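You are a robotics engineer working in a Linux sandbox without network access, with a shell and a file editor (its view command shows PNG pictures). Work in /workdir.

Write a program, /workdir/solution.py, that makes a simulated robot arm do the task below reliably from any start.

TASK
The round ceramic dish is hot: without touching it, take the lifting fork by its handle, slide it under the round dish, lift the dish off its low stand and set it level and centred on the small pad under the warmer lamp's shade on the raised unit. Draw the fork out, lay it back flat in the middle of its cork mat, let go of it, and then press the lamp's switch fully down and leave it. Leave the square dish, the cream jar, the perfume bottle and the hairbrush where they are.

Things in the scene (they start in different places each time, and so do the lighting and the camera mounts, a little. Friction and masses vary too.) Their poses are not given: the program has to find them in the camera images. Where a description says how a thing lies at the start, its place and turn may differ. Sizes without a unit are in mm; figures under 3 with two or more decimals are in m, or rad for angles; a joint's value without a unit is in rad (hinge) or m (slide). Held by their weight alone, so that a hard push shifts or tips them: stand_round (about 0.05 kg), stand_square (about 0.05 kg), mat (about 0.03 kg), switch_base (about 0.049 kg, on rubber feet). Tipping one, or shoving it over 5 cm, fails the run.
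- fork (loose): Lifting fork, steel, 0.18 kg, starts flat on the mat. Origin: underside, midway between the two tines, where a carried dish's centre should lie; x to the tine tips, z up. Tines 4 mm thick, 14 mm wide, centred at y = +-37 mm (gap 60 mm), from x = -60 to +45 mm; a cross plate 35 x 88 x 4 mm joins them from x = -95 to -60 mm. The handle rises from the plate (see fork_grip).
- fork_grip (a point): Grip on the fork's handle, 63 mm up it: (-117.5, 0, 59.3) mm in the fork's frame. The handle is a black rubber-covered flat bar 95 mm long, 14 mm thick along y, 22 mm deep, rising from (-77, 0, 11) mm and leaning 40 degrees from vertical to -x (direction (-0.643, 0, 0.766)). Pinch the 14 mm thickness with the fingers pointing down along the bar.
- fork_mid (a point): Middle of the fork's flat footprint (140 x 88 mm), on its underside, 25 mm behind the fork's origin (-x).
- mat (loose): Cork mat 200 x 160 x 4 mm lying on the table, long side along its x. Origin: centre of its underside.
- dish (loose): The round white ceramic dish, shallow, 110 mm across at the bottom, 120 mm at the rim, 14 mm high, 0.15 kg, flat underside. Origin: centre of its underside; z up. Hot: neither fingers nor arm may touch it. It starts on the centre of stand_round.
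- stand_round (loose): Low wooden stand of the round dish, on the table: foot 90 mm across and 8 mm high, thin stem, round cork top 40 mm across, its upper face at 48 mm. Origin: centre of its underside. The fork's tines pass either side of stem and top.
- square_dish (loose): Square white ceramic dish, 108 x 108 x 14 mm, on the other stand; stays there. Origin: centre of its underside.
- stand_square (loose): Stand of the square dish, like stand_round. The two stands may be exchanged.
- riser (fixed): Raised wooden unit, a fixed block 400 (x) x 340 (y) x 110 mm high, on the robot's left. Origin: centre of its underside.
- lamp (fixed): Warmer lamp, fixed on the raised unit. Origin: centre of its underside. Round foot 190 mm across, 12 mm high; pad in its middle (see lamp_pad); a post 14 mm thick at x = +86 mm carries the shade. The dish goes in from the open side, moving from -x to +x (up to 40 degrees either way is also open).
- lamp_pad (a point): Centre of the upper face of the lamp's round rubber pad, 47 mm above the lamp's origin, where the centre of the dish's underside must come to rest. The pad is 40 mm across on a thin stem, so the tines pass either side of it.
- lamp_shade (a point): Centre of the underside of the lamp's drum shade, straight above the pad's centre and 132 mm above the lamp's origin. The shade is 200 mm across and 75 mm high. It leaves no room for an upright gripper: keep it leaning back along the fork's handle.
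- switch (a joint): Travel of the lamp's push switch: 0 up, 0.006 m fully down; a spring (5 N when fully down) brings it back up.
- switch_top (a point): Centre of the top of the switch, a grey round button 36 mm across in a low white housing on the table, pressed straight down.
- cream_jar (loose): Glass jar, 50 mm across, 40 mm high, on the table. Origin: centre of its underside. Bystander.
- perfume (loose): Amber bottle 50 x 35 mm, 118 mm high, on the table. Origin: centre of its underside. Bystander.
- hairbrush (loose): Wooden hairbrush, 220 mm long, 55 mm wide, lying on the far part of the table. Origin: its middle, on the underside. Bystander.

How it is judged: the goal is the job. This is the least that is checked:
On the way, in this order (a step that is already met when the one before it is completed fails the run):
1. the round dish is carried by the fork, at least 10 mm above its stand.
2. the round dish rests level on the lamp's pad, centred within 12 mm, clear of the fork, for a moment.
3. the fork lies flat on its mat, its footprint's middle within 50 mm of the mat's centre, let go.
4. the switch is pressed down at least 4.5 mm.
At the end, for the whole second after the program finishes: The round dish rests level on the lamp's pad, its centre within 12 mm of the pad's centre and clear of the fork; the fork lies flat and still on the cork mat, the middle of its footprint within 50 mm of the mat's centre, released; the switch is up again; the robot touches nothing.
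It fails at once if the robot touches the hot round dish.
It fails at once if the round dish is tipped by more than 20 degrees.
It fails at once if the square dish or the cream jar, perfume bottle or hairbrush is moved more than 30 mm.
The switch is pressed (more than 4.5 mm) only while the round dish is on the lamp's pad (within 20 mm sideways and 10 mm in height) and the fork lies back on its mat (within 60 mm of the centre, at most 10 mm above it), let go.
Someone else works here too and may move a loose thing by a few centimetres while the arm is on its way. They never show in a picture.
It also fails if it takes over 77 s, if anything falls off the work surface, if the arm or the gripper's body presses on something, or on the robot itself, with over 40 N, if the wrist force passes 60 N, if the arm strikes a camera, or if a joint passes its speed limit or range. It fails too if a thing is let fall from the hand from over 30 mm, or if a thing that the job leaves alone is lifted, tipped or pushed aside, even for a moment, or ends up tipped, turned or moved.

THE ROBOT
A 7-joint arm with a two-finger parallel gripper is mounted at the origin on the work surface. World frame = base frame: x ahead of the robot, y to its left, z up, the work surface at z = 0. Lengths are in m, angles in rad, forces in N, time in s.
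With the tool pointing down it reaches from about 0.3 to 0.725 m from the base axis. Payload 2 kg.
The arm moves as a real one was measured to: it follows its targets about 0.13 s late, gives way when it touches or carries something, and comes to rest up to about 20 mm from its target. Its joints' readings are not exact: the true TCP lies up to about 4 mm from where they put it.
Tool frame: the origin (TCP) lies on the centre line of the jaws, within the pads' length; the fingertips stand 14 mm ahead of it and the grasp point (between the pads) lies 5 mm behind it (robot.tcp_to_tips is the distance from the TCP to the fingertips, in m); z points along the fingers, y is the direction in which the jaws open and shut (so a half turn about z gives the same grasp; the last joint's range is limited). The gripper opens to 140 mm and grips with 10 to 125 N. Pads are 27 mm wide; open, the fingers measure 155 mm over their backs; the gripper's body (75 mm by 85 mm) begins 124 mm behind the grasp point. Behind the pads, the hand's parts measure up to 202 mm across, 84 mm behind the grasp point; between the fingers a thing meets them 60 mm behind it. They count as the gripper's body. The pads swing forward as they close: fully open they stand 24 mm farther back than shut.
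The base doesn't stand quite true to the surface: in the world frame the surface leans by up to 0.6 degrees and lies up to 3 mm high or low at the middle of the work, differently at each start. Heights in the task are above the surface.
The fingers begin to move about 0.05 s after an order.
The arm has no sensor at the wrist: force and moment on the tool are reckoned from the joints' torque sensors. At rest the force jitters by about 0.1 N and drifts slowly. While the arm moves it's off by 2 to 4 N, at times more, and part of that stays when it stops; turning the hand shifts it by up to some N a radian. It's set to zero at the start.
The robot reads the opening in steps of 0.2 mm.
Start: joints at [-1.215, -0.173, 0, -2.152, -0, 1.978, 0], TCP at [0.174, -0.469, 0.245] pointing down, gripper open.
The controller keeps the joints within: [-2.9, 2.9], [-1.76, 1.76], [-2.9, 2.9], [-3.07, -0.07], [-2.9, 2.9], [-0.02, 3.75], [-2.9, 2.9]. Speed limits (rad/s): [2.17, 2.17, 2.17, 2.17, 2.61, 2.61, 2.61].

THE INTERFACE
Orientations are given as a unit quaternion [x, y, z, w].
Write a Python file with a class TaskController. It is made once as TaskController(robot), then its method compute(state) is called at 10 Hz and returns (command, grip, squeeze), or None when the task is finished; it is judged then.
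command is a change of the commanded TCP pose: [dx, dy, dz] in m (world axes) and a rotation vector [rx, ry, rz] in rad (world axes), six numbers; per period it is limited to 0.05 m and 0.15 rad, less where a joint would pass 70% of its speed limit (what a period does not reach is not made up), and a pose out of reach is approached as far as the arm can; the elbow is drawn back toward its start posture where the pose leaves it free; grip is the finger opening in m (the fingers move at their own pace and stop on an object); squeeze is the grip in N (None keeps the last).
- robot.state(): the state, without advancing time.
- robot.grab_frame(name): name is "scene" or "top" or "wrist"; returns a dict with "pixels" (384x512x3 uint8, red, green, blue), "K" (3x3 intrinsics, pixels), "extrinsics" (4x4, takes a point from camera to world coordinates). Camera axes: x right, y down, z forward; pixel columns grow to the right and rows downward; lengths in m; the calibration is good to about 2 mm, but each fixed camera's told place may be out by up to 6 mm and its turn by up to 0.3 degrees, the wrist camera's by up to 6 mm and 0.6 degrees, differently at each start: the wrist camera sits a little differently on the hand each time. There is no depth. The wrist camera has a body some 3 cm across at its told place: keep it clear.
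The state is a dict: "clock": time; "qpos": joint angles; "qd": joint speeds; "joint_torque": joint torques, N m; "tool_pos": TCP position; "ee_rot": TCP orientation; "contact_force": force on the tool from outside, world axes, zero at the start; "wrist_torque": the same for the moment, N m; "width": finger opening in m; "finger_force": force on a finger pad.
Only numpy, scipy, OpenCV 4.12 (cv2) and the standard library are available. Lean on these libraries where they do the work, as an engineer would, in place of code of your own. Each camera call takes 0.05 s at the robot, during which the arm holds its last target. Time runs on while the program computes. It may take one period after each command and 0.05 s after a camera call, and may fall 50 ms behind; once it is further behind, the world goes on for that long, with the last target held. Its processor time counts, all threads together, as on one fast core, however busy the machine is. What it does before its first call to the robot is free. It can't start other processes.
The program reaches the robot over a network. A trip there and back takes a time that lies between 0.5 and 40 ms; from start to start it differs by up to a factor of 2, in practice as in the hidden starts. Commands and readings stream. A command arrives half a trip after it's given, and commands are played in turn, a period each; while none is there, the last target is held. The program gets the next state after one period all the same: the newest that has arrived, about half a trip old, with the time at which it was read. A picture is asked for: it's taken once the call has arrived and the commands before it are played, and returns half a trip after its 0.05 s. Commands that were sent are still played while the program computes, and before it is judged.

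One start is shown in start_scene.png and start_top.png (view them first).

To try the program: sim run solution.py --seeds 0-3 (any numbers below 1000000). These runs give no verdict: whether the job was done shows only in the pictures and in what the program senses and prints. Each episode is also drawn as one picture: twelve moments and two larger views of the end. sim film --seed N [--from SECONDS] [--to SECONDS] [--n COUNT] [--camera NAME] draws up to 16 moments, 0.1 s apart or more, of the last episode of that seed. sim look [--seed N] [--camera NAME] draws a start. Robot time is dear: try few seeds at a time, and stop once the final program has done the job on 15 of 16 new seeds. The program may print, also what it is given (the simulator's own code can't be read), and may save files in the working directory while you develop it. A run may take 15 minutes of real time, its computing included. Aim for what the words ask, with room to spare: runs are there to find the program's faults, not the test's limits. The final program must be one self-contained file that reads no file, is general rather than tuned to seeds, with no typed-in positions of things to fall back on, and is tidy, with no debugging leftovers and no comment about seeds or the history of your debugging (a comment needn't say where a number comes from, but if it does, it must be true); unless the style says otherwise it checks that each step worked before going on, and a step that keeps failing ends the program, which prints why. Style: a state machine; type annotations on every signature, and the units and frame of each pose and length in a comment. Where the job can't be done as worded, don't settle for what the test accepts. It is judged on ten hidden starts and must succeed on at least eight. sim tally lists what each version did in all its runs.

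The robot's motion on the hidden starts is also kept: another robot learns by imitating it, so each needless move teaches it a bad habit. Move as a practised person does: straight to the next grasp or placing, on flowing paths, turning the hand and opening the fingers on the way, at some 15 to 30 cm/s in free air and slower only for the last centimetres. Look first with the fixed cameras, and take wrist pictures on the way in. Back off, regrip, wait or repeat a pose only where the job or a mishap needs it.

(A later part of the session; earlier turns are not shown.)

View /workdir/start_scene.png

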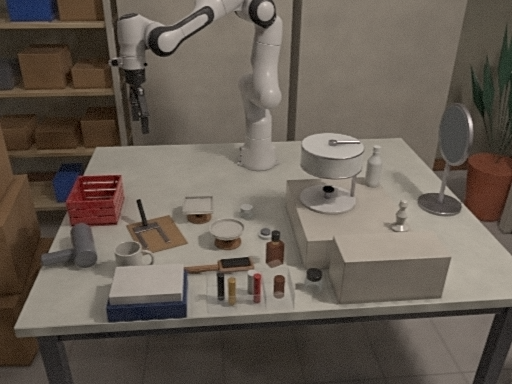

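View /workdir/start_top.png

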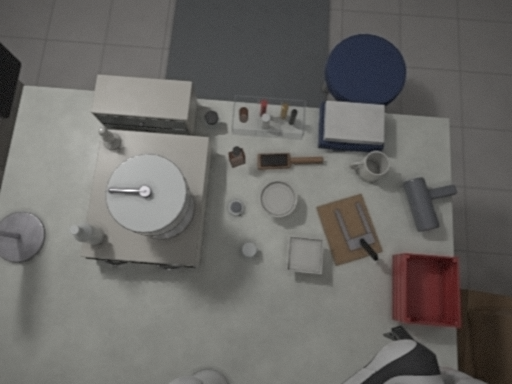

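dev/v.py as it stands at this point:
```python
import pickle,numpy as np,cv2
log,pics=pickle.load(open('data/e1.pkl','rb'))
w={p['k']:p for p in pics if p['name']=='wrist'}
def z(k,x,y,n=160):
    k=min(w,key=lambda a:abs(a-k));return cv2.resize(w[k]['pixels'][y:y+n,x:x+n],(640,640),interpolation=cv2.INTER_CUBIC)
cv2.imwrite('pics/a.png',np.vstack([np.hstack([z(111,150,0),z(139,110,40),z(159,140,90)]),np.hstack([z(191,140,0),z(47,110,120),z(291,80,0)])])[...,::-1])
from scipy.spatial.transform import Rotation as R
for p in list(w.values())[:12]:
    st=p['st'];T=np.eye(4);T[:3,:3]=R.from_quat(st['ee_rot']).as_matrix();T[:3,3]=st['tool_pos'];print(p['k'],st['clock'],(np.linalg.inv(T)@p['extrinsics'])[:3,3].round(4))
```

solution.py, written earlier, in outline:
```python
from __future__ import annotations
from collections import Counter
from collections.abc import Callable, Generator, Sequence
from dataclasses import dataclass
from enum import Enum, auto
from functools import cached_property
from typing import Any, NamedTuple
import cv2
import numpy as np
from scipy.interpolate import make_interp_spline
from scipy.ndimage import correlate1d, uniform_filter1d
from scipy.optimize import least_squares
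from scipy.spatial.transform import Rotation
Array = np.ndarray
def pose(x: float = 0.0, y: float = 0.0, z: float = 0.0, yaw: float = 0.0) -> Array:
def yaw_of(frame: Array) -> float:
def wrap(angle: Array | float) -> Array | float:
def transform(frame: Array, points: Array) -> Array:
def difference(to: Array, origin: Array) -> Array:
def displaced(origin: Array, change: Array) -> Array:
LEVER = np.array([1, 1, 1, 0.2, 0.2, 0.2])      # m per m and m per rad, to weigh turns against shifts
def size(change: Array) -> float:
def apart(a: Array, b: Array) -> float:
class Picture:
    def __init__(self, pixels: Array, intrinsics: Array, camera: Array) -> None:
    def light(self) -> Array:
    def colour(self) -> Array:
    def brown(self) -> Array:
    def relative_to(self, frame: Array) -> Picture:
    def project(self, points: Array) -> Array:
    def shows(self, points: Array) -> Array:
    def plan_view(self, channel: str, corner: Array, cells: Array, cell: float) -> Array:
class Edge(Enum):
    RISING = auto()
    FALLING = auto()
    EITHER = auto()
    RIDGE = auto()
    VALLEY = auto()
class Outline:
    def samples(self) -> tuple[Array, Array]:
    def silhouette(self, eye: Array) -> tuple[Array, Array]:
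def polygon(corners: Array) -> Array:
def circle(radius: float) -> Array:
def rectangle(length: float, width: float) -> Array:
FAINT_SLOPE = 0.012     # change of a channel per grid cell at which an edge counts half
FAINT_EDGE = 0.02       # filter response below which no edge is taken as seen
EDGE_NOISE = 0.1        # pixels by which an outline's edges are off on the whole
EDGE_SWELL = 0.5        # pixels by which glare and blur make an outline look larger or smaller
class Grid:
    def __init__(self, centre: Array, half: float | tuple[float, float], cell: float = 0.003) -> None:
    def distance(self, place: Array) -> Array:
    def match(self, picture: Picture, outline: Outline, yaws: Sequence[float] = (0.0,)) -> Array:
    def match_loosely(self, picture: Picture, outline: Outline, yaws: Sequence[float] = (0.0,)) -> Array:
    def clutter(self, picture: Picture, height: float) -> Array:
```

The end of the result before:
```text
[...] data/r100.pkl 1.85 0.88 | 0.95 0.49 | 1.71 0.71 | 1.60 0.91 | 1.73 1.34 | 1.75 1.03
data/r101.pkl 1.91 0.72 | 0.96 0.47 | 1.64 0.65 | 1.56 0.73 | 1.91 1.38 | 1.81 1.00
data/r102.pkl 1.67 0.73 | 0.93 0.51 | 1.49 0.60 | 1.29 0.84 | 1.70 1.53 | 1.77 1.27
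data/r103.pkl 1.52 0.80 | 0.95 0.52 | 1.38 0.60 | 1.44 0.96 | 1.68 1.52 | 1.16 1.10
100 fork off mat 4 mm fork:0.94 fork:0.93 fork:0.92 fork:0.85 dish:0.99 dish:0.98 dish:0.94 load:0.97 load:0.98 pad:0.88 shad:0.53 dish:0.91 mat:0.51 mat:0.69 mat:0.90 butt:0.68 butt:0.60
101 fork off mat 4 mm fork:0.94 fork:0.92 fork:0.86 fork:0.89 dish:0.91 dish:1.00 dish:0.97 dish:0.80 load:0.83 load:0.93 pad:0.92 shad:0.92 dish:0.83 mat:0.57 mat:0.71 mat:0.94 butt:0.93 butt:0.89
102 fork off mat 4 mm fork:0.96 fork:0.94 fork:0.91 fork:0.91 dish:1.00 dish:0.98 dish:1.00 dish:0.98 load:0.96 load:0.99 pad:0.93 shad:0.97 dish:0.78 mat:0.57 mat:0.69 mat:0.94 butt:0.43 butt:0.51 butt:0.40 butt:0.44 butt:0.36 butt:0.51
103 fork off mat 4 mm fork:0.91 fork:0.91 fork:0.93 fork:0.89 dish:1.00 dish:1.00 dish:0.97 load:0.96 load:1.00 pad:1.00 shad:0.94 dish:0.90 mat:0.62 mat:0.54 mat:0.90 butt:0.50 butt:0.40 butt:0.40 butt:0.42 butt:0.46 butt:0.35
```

```bash
cd /workdir && cat > /tmp/v.py <<'EOF'
import sys,pickle;sys.path.insert(0,'.')
from solution import *
rows=[]
for s in sys.argv[1:]:
    L=pickle.load(open(f'data/r{s}.pkl','rb'));g=lambda n:[Picture(f['pixels'],f['K'],f['extrinsics']) for f in L['pics'] if f['name']==n];T,F=g('top'),g('scene');S=survey(T[0],F[0])
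    cs=[c for c in L['loc'] if c['who']=='aim_at_button'];print(S.switch[:3,3],[(c['guess'][:2,3].round(3),c['F'][:2,3].round(3)) for c in cs[:2]])
    r=[]
    for P in (T[0],T[1],F[0]):
        u=P.project(S.switch[None,:3,3]+[0,0,.022])[0];im=cv2.resize(cv2.getRectSubPix(P.rgb,(128,128),tuple(map(float,u))),(384,384),interpolation=cv2.INTER_CUBIC).clip(0,255).astype(np.uint8);cv2.circle(im,(192,192),2,(255,0,0),-1);r.append(im)
    for c in cs[:2]:
        f=L['pics'][c['pic']];P=Picture(f['pixels'],f['K'],c['cam']);im=f['pixels'].copy()
        for u in P.project(transform(c['F'],BUTTON.samples[0][::3])): cv2.circle(im,tuple(np.rint(u).astype(int)),1,(255,0,0),-1)
        r.append(im[:,64:448])
    rows.append(np.hstack(r))
cv2.imwrite('pics/a.png',np.vstack(rows)[...,::-1])
EOF
python3 /tmp/v.py 102 103
```

View /workdir/pics/a.png

```text
[0.735 0.138 0.   ] [(array([0.735, 0.138]), array([0.732, 0.139])), (array([0.732, 0.139]), array([0.733, 0.141]))]
[ 0.564 -0.039  0.   ] [(array([ 0.564, -0.039]), array([ 0.556, -0.055])), (array([ 0.556, -0.055]), array([ 0.555, -0.049]))]
```

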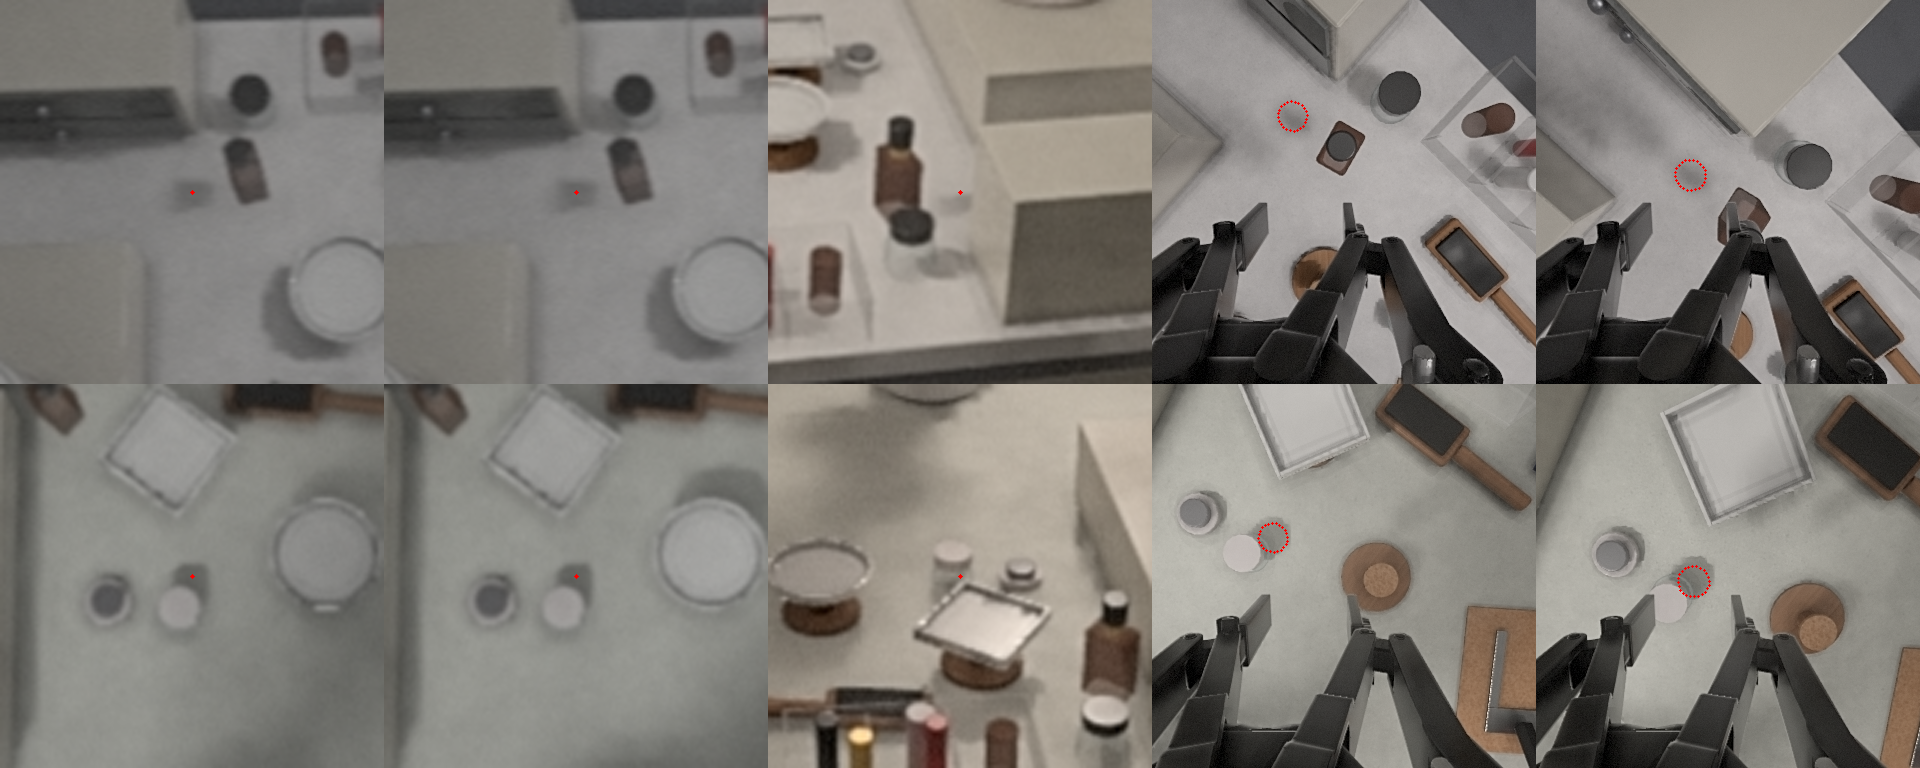

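```bash
cd /workdir && cat > dev/starts.py <<'EOF'
import sys,pickle,glob,re;sys.path.insert(0,'.')
from solution import *
def load():
    D={}
    for f in glob.glob('data/[sr][0-9]*.pkl'):
        s=int(re.findall(r'\d+',f)[0])
        if s in D: continue
        L=pickle.load(open(f,'rb'))
        if 'pics' in L:
            P={}
            for p in L['pics']: P.setdefault(p['name'],p)
        elif 'top' in L: P={n:L[n][0] for n in('top','scene')}
        else: continue
        D[s]=[Picture(P[n]['pixels'],P[n]['K'],P[n]['extrinsics']) for n in('top','scene')]
    return dict(sorted(D.items()))
EOF
cat > dev/m5.py <<'EOF'
import sys;sys.path.insert(0,'dev')
from starts import *
D=load();C={};rows=[]
for s,(T,F) in D.items():
    S=survey(T,F);g=Grid(pose(x=REACH/2),(REACH/2,REACH*.85),.003)
    sc=g.match(T,BUTTON)+.5*g.match(T,HOUSING)+.7*g.match_loosely(F,BUTTON)-g.clutter(T,.03);free=g.distance(pose())<REACH
    for p,r in[(S.lamp,.16),(S.mat,.09),(S.dish,.06),(S.square,.06)]: free&=g.distance(p)>r
    c=[]
    for k in range(8):
        p,v=g.best(sc*free);c.append((p,v));free&=g.distance(p)>.03
    C[s]=(c,S)
    if s>=30:
        r=[]
        for p,v in c[:3]:
            for P in(T,F):
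                u=P.project(p[None,:3,3]+[0,0,.022])[0];im=cv2.resize(cv2.getRectSubPix(P.rgb,(40,40),tuple(map(float,u))),(150,150),interpolation=cv2.INTER_CUBIC).clip(0,255).astype(np.uint8)
                cv2.putText(im,'%d %.2f'%(s,v),(2,12),0,.45,(255,0,0),1);r.append(im)
        rows.append(np.hstack(r))
pickle.dump(C,open('/tmp/C.pkl','wb'))
cv2.imwrite('pics/a.png',np.vstack([np.hstack(rows[i:i+2]) for i in range(0,len(rows),2)])[...,::-1])
EOF
python3 dev/m5.py
```

View /workdir/pics/a.png

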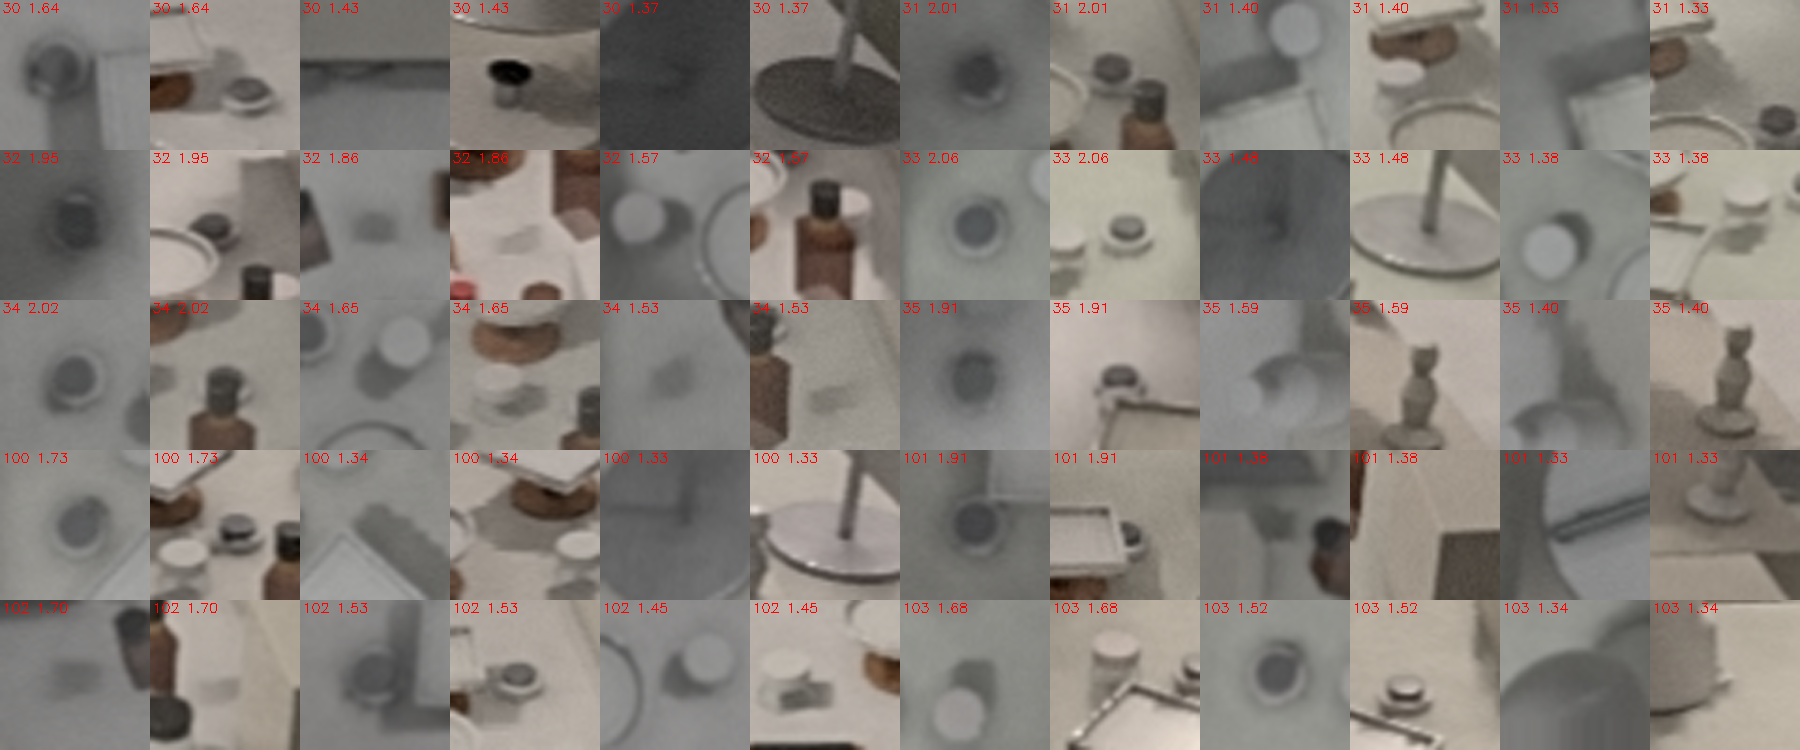

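```bash
cd /workdir && cat > dev/m6.py <<'EOF'
import sys;sys.path.insert(0,'dev')
from starts import *
import solution as S_
np.set_printoptions(precision=1,suppress=True,linewidth=250)
D=load();C=pickle.load(open('/tmp/C.pkl','rb'));X={}
for s,(T,F) in D.items():
    c,S=C[s];true=c[1][0] if s in(102,103) else c[0][0]
    if s==30: true=pose(.444,-.005)
    off=(S.pad_from_front@pose(z=-PAD_TOP)-S.lamp)[:3,3];F2=F.relative_to(pose(*off))
    a,qa=locate(T,BUTTON,true,.012,cell=.002,height_doubt=1e-4);b,qb=locate(F,BUTTON,a,.04,height_doubt=1e-4)
    print(s,'pad off',off[:2]*1e3,'switch off',(b-a)[:2,3]*1e3,'diff',(b-a)[:2,3]*1e3-off[:2]*1e3,'%.2f %.2f'%(qa,qb))
    g=Grid(pose(x=REACH/2),(REACH/2,REACH*.85),.003)
    def m(P,o,faint=.012,w=None):
        S_.FAINT_SLOPE=faint;r=g.match(P,o)[0];S_.FAINT_SLOPE=.012
        return cv2.dilate(r,np.ones(w)) if w else r
    W=(7,13);FB=Outline(circle(.0175),.020,.020,'light',Edge.RISING)
    f=dict(tB=m(T,BUTTON),tB3=m(T,BUTTON,.03),tH=m(T,HOUSING),tH3=m(T,HOUSING,.03),clut=-g.clutter(T,.03),tOut=m(T,Outline(circle(.028),.01,.01,'light',Edge.VALLEY)),tOut3=m(T,Outline(circle(.031),.01,.01,'light',Edge.VALLEY)),
      tFall=m(T,Outline(circle(.027),.012,.012,'light',Edge.FALLING)),tVal=m(T,Outline(circle(.014),.02,.02,'light',Edge.VALLEY)),
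      fB0=g.match_loosely(F,BUTTON)[0],fB=m(F2,BUTTON,w=W),fB5=m(F2,BUTTON,.05,W),fB10=m(F2,BUTTON,.1,W),fT5=m(F2,FB,.05,W),fH=m(F2,HOUSING,.03,W))
    names=list(f);f=np.array(list(f.values()));free=g.distance(pose())<REACH
    for p,r in[(S.lamp,.16),(S.mat,.09),(S.dish,.06),(S.square,.06)]: free&=g.distance(p)>r
    d=g.distance(a);X[s]=(f[:,d<.012],f[:,free&(d>.03)&(f[0]>.35)])
pickle.dump((names,X),open('/tmp/X.pkl','wb'))
EOF
python3 dev/m6.py; cat > dev/m7.py <<'EOF'
import pickle,numpy as np
names,X=pickle.load(open('/tmp/X.pkl','rb'));X=list(X.values())
def ev(w):
    r=np.array([((w@a).max(),(w@b).max()) for a,b in X]);d=(r[:,0]-r[:,1])/r[:,0].mean();return np.sort(d)[:4].mean(),d.min(),d.mean(),d.std(),r[:,0].min()
for start in('tB','tB3'):
  w=np.zeros(len(names));w[names.index(start)]=1;w[names.index('clut')]=1
  for it in range(6):
    best=max(((ev(w+dv*np.eye(len(w))[i])[0],i,dv) for i in range(len(w)) for dv in(.25,.5,1,-.25,-.5) if w[i]+dv>=0));w[best[1]]+=best[2]
    print({n:float(x) for n,x in zip(names,w) if x},np.round(ev(w),2))
EOF
python3 dev/m7.py
```

```text
0 pad off [-34.1  12.1] switch off [-31.5   6.6] diff [ 2.5 -5.4] 0.89 1.00
1 pad off [16.  -8.5] switch off [ 14.7 -10.3] diff [-1.3 -1.8] 0.89 1.00
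2 pad off [-6.1  1.5] switch off [-2.1  2.5] diff [4. 1.] 0.92 0.94
3 pad off [11.1 -3.1] switch off [13.6 -0.2] diff [2.6 2.9] 1.00 0.85
4 pad off [-16.5   3. ] switch off [-15.9   1.5] diff [ 0.6 -1.5] 0.88 1.00
5 pad off [-4.3 -0.6] switch off [ 0.4 -4.9] diff [ 4.7 -4.3] 0.86 1.00
6 pad off [ 2.9 -1.3] switch off [-0.9 -1.4] diff [-3.8 -0.2] 0.78 0.99
7 pad off [-11.1  11.3] switch off [-7.9  7.8] diff [ 3.2 -3.5] 1.00 1.00
8 pad off [23.  -4.8] switch off [16.8 -2.7] diff [-6.2  2.1] 0.71 1.00
9 pad off [-2.8  1.5] switch off [-5.9  0.5] diff [-3.1 -1. ] 1.00 1.00
10 pad off [2.1 8.8] switch off [2.6 6.6] diff [ 0.5 -2.3] 0.96 1.00
11 pad off [10.1 -7.9] switch off [14.6 19.8] diff [ 4.5 27.7] 0.78 0.99
12 pad off [22.6 -5.2] switch off [15.1 -4.3] diff [-7.5  1. ] 1.00 1.00
13 pad off [ 2.4 -3.9] switch off [ 2.7 -3.3] diff [0.3 0.7] 1.00 1.00
14 pad off [ 6.4 -4.3] switch off [ 5.5 -4.5] diff [-0.9 -0.2] 0.93 1.00
15 pad off [10.8  1. ] switch off [11.7 -1.4] diff [ 0.9 -2.4] 0.97 1.00
16 pad off [11.6  6.6] switch off [-6.5 10.5] diff [-18.1   3.9] 1.00 0.86
17 pad off [13.9 -8. ] switch off [15.  -8.7] diff [ 1.1 -0.7] 0.97 1.00
18 pad off [15.4  3.8] switch off [13.4  3.7] diff [-2. -0.] 1.00 1.00
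19 pad off [-14.2   0.4] switch off [-12.4  -5.5] diff [ 1.8 -5.9] 0.82 1.00
20 pad off [15.  -2.5] switch off [12.   1.8] diff [-2.9  4.3] 0.75 1.00
21 pad off [-13.3  -5.6] switch off [-9.7 -4.9] diff [3.6 0.7] 1.00 1.00
22 pad off [0.4 8.2] switch off [-4.5  8.3] diff [-4.9  0.2] 1.00 0.93
23 pad off [0.2 8. ] switch off [-2.8  9.5] diff [-3.1  1.5] 1.00 1.00
30 pad off [20.   5.3] switch off [22.8 21.9] diff [ 2.8 16.6] 0.54 1.00
31 pad off [-16.4  -0.5] switch off [-19.1  -6.6] diff [-2.7 -6.1] 0.93 1.00
32 pad off [-10.5  -6.9] switch off [-6.8 -9.9] diff [ 3.7 -3. ] 0.75 0.99
33 pad off [0.6 4.3] switch off [-0.5  3.8] diff [-1.1 -0.5] 1.00 1.00
34 pad off [3.1 1.9] switch off [ 2.7 -0.8] diff [-0.3 -2.7] 0.99 0.75
35 pad off [ 3.  -6.7] switch off [-2.9 -5.2] diff [-5.8  1.4] 0.85 1.00
100 pad off [ 3.7 16.8] switch off [ 0.7 14.3] diff [-2.9 -2.4] 0.90 1.00
101 pad off [15.4 -3.5] switch off [ 8.  10.6] diff [-7.4 14.1] 1.00 0.58
102 pad off [-11.7  -0.9] switch off [-9.9 -5.1] diff [ 1.8 -4.2] 0.79 1.00
103 pad off [ 17.7 -20.3] switch off [ 40.2 -24.1] diff [22.5 -3.7] 0.99 0.75
{'tB': 1.0, 'clut': 1.0, 'tVal': 1.0} [0.11 0.02 0.3  0.1  1.03]
{'tB': 1.0, 'clut': 1.0, 'tOut': 0.5, 'tVal': 1.0} [ 0.17 -0.02  0.42  0.14  0.89]
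{'tB': 1.0, 'clut': 1.0, 'tOut': 0.5, 'tVal': 1.0, 'fB5': 0.5} [0.22 0.01 0.43 0.12 1.23]
{'tB': 1.0, 'tH': 0.5, 'clut': 1.0, 'tOut': 0.5, 'tVal': 1.0, 'fB5': 0.5} [0.24 0.05 0.44 0.12 1.51]
{'tB': 1.0, 'tH': 0.5, 'clut': 2.0, 'tOut': 0.5, 'tVal': 1.0, 'fB5': 0.5} [0.24 0.06 0.45 0.12 1.5 ]
{'tB': 1.0, 'tH': 0.5, 'clut': 3.0, 'tOut': 0.5, 'tVal': 1.0, 'fB5': 0.5} [0.25 0.08 0.46 0.12 1.5 ]
{'tB3': 1.0, 'clut': 1.0, 'tVal': 1.0} [ 0.12 -0.    0.33  0.11  0.95]
{'tB3': 1.0, 'clut': 1.0, 'tVal': 1.0, 'fB5': 0.5} [0.18 0.02 0.37 0.1  1.28]
{'tB3': 1.0, 'clut': 1.0, 'tOut': 0.25, 'tVal': 1.0, 'fB5': 0.5} [0.24 0.02 0.42 0.11 1.21]
{'tB3': 1.0, 'clut': 1.0, 'tOut': 0.25, 'tVal': 0.5, 'fB5': 0.5} [0.25 0.1  0.42 0.09 1.14]
{'tB3': 1.0, 'clut': 2.0, 'tOut': 0.25, 'tVal': 0.5, 'fB5': 0.5} [0.26 0.11 0.43 0.1  1.13]
{'tB3': 1.0, 'clut': 3.0, 'tOut': 0.25, 'tVal': 0.5, 'fB5': 0.5} [0.27 0.13 0.44 0.1  1.12]
```

```bash
cd /workdir && sed -i 's/    d=g.distance(a);X/    if s==30: a=pose(*-off)@b\n    d=g.distance(a);X/' dev/m6.py && python3 dev/m6.py >/dev/null && cat >> dev/m7.py <<'EOF'
K=list(pickle.load(open('/tmp/X.pkl','rb'))[1])
for ww in [dict(tB=1,tH=.5,fB0=.7,clut=1),dict(tB=1,tH=.5,fB=.7,clut=1),dict(tB=1,tH=.5,fB5=.7,clut=2),dict(tB=1,tH=.5,fB10=1,clut=2),dict(tB3=1,fB5=.7,clut=2),dict(tB3=1,fB5=.5,tVal=.5,clut=2),dict(tB3=1,fB5=.7,tVal=.5,tOut=.3,clut=2),dict(tB3=1,tH3=.5,fB10=1,tVal=.5,tOut=.3,clut=2),dict(tB=1,tH=.5,fB10=1,tVal=.5,tOut=.3,clut=2)]:
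    w=np.array([ww.get(n,0) for n in names]);r=np.array([((w@a).max(),(w@b).max()) for a,b in X]);d=(r[:,0]-r[:,1])/r[:,0].mean();print(ww,np.round(ev(w),2),[(K[i],round(float(d[i]),2)) for i in np.argsort(d)[:4]])
EOF
python3 dev/m7.py; cat dev/collect.py
```

```text
{'tB': 1.0, 'clut': 1.0, 'tVal': 1.0} [0.16 0.09 0.31 0.09 1.36]
{'tB': 1.0, 'clut': 1.0, 'tOut': 0.5, 'tVal': 1.0} [0.24 0.19 0.43 0.11 1.34]
{'tB': 1.0, 'clut': 1.0, 'tOut': 0.5, 'tVal': 1.0, 'fH': 1.0} [0.31 0.29 0.44 0.09 1.96]
{'tB': 1.0, 'clut': 1.5, 'tOut': 0.5, 'tVal': 1.0, 'fH': 1.0} [0.31 0.29 0.45 0.1  1.96]
{'tB': 1.0, 'clut': 1.5, 'tOut': 0.75, 'tVal': 1.0, 'fH': 1.0} [0.32 0.29 0.48 0.11 1.99]
{'tB': 1.0, 'clut': 2.5, 'tOut': 0.75, 'tVal': 1.0, 'fH': 1.0} [0.32 0.31 0.49 0.11 1.99]
{'tB3': 1.0, 'clut': 1.0, 'tVal': 1.0} [0.18 0.08 0.34 0.09 1.26]
{'tB3': 1.0, 'clut': 1.0, 'tOut': 0.5, 'tVal': 1.0} [0.27 0.18 0.46 0.12 1.26]
{'tB3': 1.0, 'clut': 1.0, 'tOut': 0.5, 'tVal': 1.0, 'fH': 1.0} [0.33 0.32 0.46 0.09 1.94]
{'tB3': 1.0, 'clut': 1.0, 'tOut': 0.75, 'tVal': 1.0, 'fH': 1.0} [0.34 0.27 0.5  0.11 1.95]
{'tB3': 1.0, 'clut': 2.0, 'tOut': 0.75, 'tVal': 1.0, 'fH': 1.0} [0.35 0.33 0.51 0.11 1.95]
{'tB3': 1.0, 'clut': 3.0, 'tOut': 0.75, 'tVal': 1.0, 'fH': 1.0} [0.35 0.34 0.52 0.11 1.95]
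{'tB': 1, 'tH': 0.5, 'fB0': 0.7, 'clut': 1} [-0.01 -0.09  0.2   0.1   1.52] [(102, -0.09), (103, -0.08), (32, 0.05), (30, 0.09)]
{'tB': 1, 'tH': 0.5, 'fB': 0.7, 'clut': 1} [ 0.06 -0.    0.22  0.08  1.53] [(103, -0.0), (3, 0.05), (102, 0.07), (100, 0.11)]
{'tB': 1, 'tH': 0.5, 'fB5': 0.7, 'clut': 2} [0.1  0.05 0.27 0.09 1.42] [(102, 0.05), (3, 0.09), (103, 0.09), (100, 0.16)]
{'tB': 1, 'tH': 0.5, 'fB10': 1, 'clut': 2} [0.1  0.02 0.28 0.1  1.5 ] [(102, 0.02), (16, 0.12), (30, 0.12), (11, 0.12)]
{'tB3': 1, 'fB5': 0.7, 'clut': 2} [0.09 0.06 0.28 0.1  1.14] [(16, 0.06), (102, 0.07), (103, 0.09), (3, 0.12)]
{'tB3': 1, 'fB5': 0.5, 'tVal': 0.5, 'clut': 2} [0.21 0.14 0.37 0.09 1.31] [(102, 0.14), (103, 0.2), (3, 0.23), (16, 0.26)]
{'tB3': 1, 'fB5': 0.7, 'tVal': 0.5, 'tOut': 0.3, 'clut': 2} [0.3  0.26 0.43 0.09 1.58] [(102, 0.26), (30, 0.29), (11, 0.3), (103, 0.33)]
{'tB3': 1, 'tH3': 0.5, 'fB10': 1, 'tVal': 0.5, 'tOut': 0.3, 'clut': 2} [0.26 0.24 0.43 0.1  1.89] [(102, 0.24), (30, 0.25), (11, 0.28), (16, 0.29)]
{'tB': 1, 'tH': 0.5, 'fB10': 1, 'tVal': 0.5, 'tOut': 0.3, 'clut': 2} [0.24 0.22 0.41 0.09 1.97] [(11, 0.22), (102, 0.23), (30, 0.24), (16, 0.28)]
import numpy as np, pickle, time, os
class TaskController:
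    def __init__(s, robot):
        s.r=robot
    def compute(s, st):
        d={'state':st}
        for n in ('top','scene','wrist'):
            d[n]=[s.r.grab_frame(n) for _ in range(2 if n!='wrist' else 1)]
        k=time.time_ns(); print('FILE',k)
        pickle.dump(d,open('/workdir/data/start_%d.pkl'%k,'wb'))
        return None
```

```bash
cd /workdir && sed -i 's/fH=m(F2,HOUSING,.03,W))/fH=m(F2,HOUSING,.03,W),fH1=m(F2,HOUSING,.012,W))/' dev/m6.py && python3 dev/m6.py >/dev/null && cat > dev/m8.py <<'EOF'
import pickle,numpy as np
names,X=pickle.load(open('/tmp/X.pkl','rb'));K=list(X);X=list(X.values())
for ww in [dict(tB=1,tVal=1,tOut=.5,fH=1,clut=2),dict(tB=1,tVal=1,tOut=.5,fH1=1,clut=2),dict(tB=1,tVal=1,tOut=.5,fH1=1,clut=1),dict(tB=1,tVal=1,tOut=.5,fH1=.5,fB=.5,clut=2),dict(tB=1,tVal=1,tH=.5,tOut=.5,fH1=1,fB=.5,clut=2)]:
    w=np.array([ww.get(n,0) for n in names]);r=np.array([((w@a).max(),(w@b).max()) for a,b in X]);d=(r[:,0]-r[:,1])/r[:,0].mean();print(ww,np.round([d.mean(),d.std(),r[:,0].min(),r[:,1].max()],2),[(K[i],round(float(d[i]),2)) for i in np.argsort(d)[:4]])
EOF
python3 dev/m8.py
cat > dev/m9.py <<'EOF'
import sys,pickle,glob;sys.path.insert(0,'.')
from solution import *
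O=dict(B=BUTTON,H=HOUSING,r25f=Outline(circle(.025),.0,.013,'light',Edge.FALLING),r25e=Outline(circle(.025),.0,.013,'light',Edge.EITHER),r26v=Outline(circle(.027),.01,.01,'light',Edge.VALLEY),r22=Outline(circle(.0215),.013,.013,'light',Edge.RIDGE),v=Outline(circle(.015),.02,.02,'light',Edge.VALLEY))
print(list(O))
for f in sorted(glob.glob('data/r*.pkl')):
    L=pickle.load(open(f,'rb'))
    for c in [c for c in L.get('loc',[]) if c['who']=='aim_at_button'][:2]:
        if f[6:8]=='32' and c['k']<208: continue
        p=L['pics'][c['pic']];P=Picture(p['pixels'],p['K'],c['cam']);g=Grid(c['F'],.002,.002)
        print(f[6:-4],'q %.2f'%c['q'],' '.join('%.2f'%g.match(P,o).max() for o in O.values()))
EOF
python3 dev/m9.py
```

```text
{'tB': 1, 'tVal': 1, 'tOut': 0.5, 'fH': 1, 'clut': 2} [0.46 0.1  1.96 1.49] [(102, 0.29), (11, 0.29), (18, 0.33), (5, 0.33)]
{'tB': 1, 'tVal': 1, 'tOut': 0.5, 'fH1': 1, 'clut': 2} [0.44 0.09 2.02 1.63] [(102, 0.28), (11, 0.29), (18, 0.31), (5, 0.31)]
{'tB': 1, 'tVal': 1, 'tOut': 0.5, 'fH1': 1, 'clut': 1} [0.43 0.09 2.02 1.63] [(11, 0.29), (102, 0.29), (35, 0.31), (2, 0.32)]
{'tB': 1, 'tVal': 1, 'tOut': 0.5, 'fH1': 0.5, 'fB': 0.5, 'clut': 2} [0.42 0.09 2.12 1.71] [(11, 0.26), (103, 0.28), (18, 0.31), (5, 0.32)]
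{'tB': 1, 'tVal': 1, 'tH': 0.5, 'tOut': 0.5, 'fH1': 1, 'fB': 0.5, 'clut': 2} [0.42 0.09 2.6  2.15] [(11, 0.22), (16, 0.27), (103, 0.29), (102, 0.33)]
['B', 'H', 'r25f', 'r25e', 'r26v', 'r22', 'v']
100 q 0.68 0.97 0.93 0.44 0.65 0.55 0.95 0.85
100 q 0.60 0.97 0.96 0.82 0.64 0.82 0.94 0.84
101 q 0.93 0.96 0.79 0.61 0.50 0.75 0.83 0.68
101 q 0.89 0.98 0.89 0.68 0.64 0.67 0.96 0.75
102 q 0.43 0.83 0.34 -0.65 0.47 -0.20 0.30 0.01
102 q 0.51 0.83 0.41 -0.62 0.47 -0.19 0.35 -0.05
103 q 0.50 0.72 0.24 -0.60 0.53 -0.11 0.15 0.39
103 q 0.40 0.77 0.27 -0.58 0.69 0.03 0.28 0.35
14 q 0.85 0.95 0.97 0.83 0.67 0.94 0.94 0.63
14 q 0.85 0.98 0.96 0.84 0.68 0.86 0.94 0.72
17 q 0.86 0.82 0.97 0.83 0.73 0.78 0.88 0.48
17 q 0.75 0.95 0.97 0.56 0.71 0.78 0.89 0.65
3 q 0.69 0.88 0.90 0.84 0.67 0.80 0.91 0.61
3 q 0.76 0.70 0.95 0.87 0.70 0.96 0.89 0.57
30 q 0.75 0.77 0.86 0.34 0.56 0.54 0.76 0.51
30 q 0.57 0.91 0.95 0.79 0.56 0.91 0.93 0.73
31 q 0.79 0.96 0.98 0.91 0.76 0.91 0.94 0.79
31 q 0.78 0.97 0.97 0.91 0.79 0.77 0.95 0.85
32 q 0.85 0.97 0.95 0.49 0.50 0.83 0.94 0.51
33 q 0.74 0.96 0.97 0.81 0.72 0.78 0.93 0.65
33 q 0.85 0.97 0.97 0.95 0.87 0.87 0.96 0.69
34 q 0.97 0.95 0.96 0.82 0.62 0.85 0.92 0.57
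34 q 0.92 0.96 0.96 0.81 0.62 0.75 0.94 0.77
35 q 0.75 0.96 0.96 0.18 0.70 0.56 0.89 0.69
35 q 0.71 0.93 0.95 0.22 0.60 0.57 0.89 0.77
4 q 0.94 0.98 0.96 0.77 0.59 0.93 0.95 0.80
4 q 0.86 0.98 0.96 0.87 0.70 0.83 0.96 0.92
6 q 0.85 0.97 0.96 0.47 0.64 0.72 0.93 0.63
6 q 0.79 0.96 0.91 0.43 0.60 0.71 0.86 0.76
9 q 0.58 0.91 0.86 0.69 0.72 0.44 0.79 0.62
9 q 0.54 0.96 0.91 0.75 0.76 0.68 0.93 0.64
```

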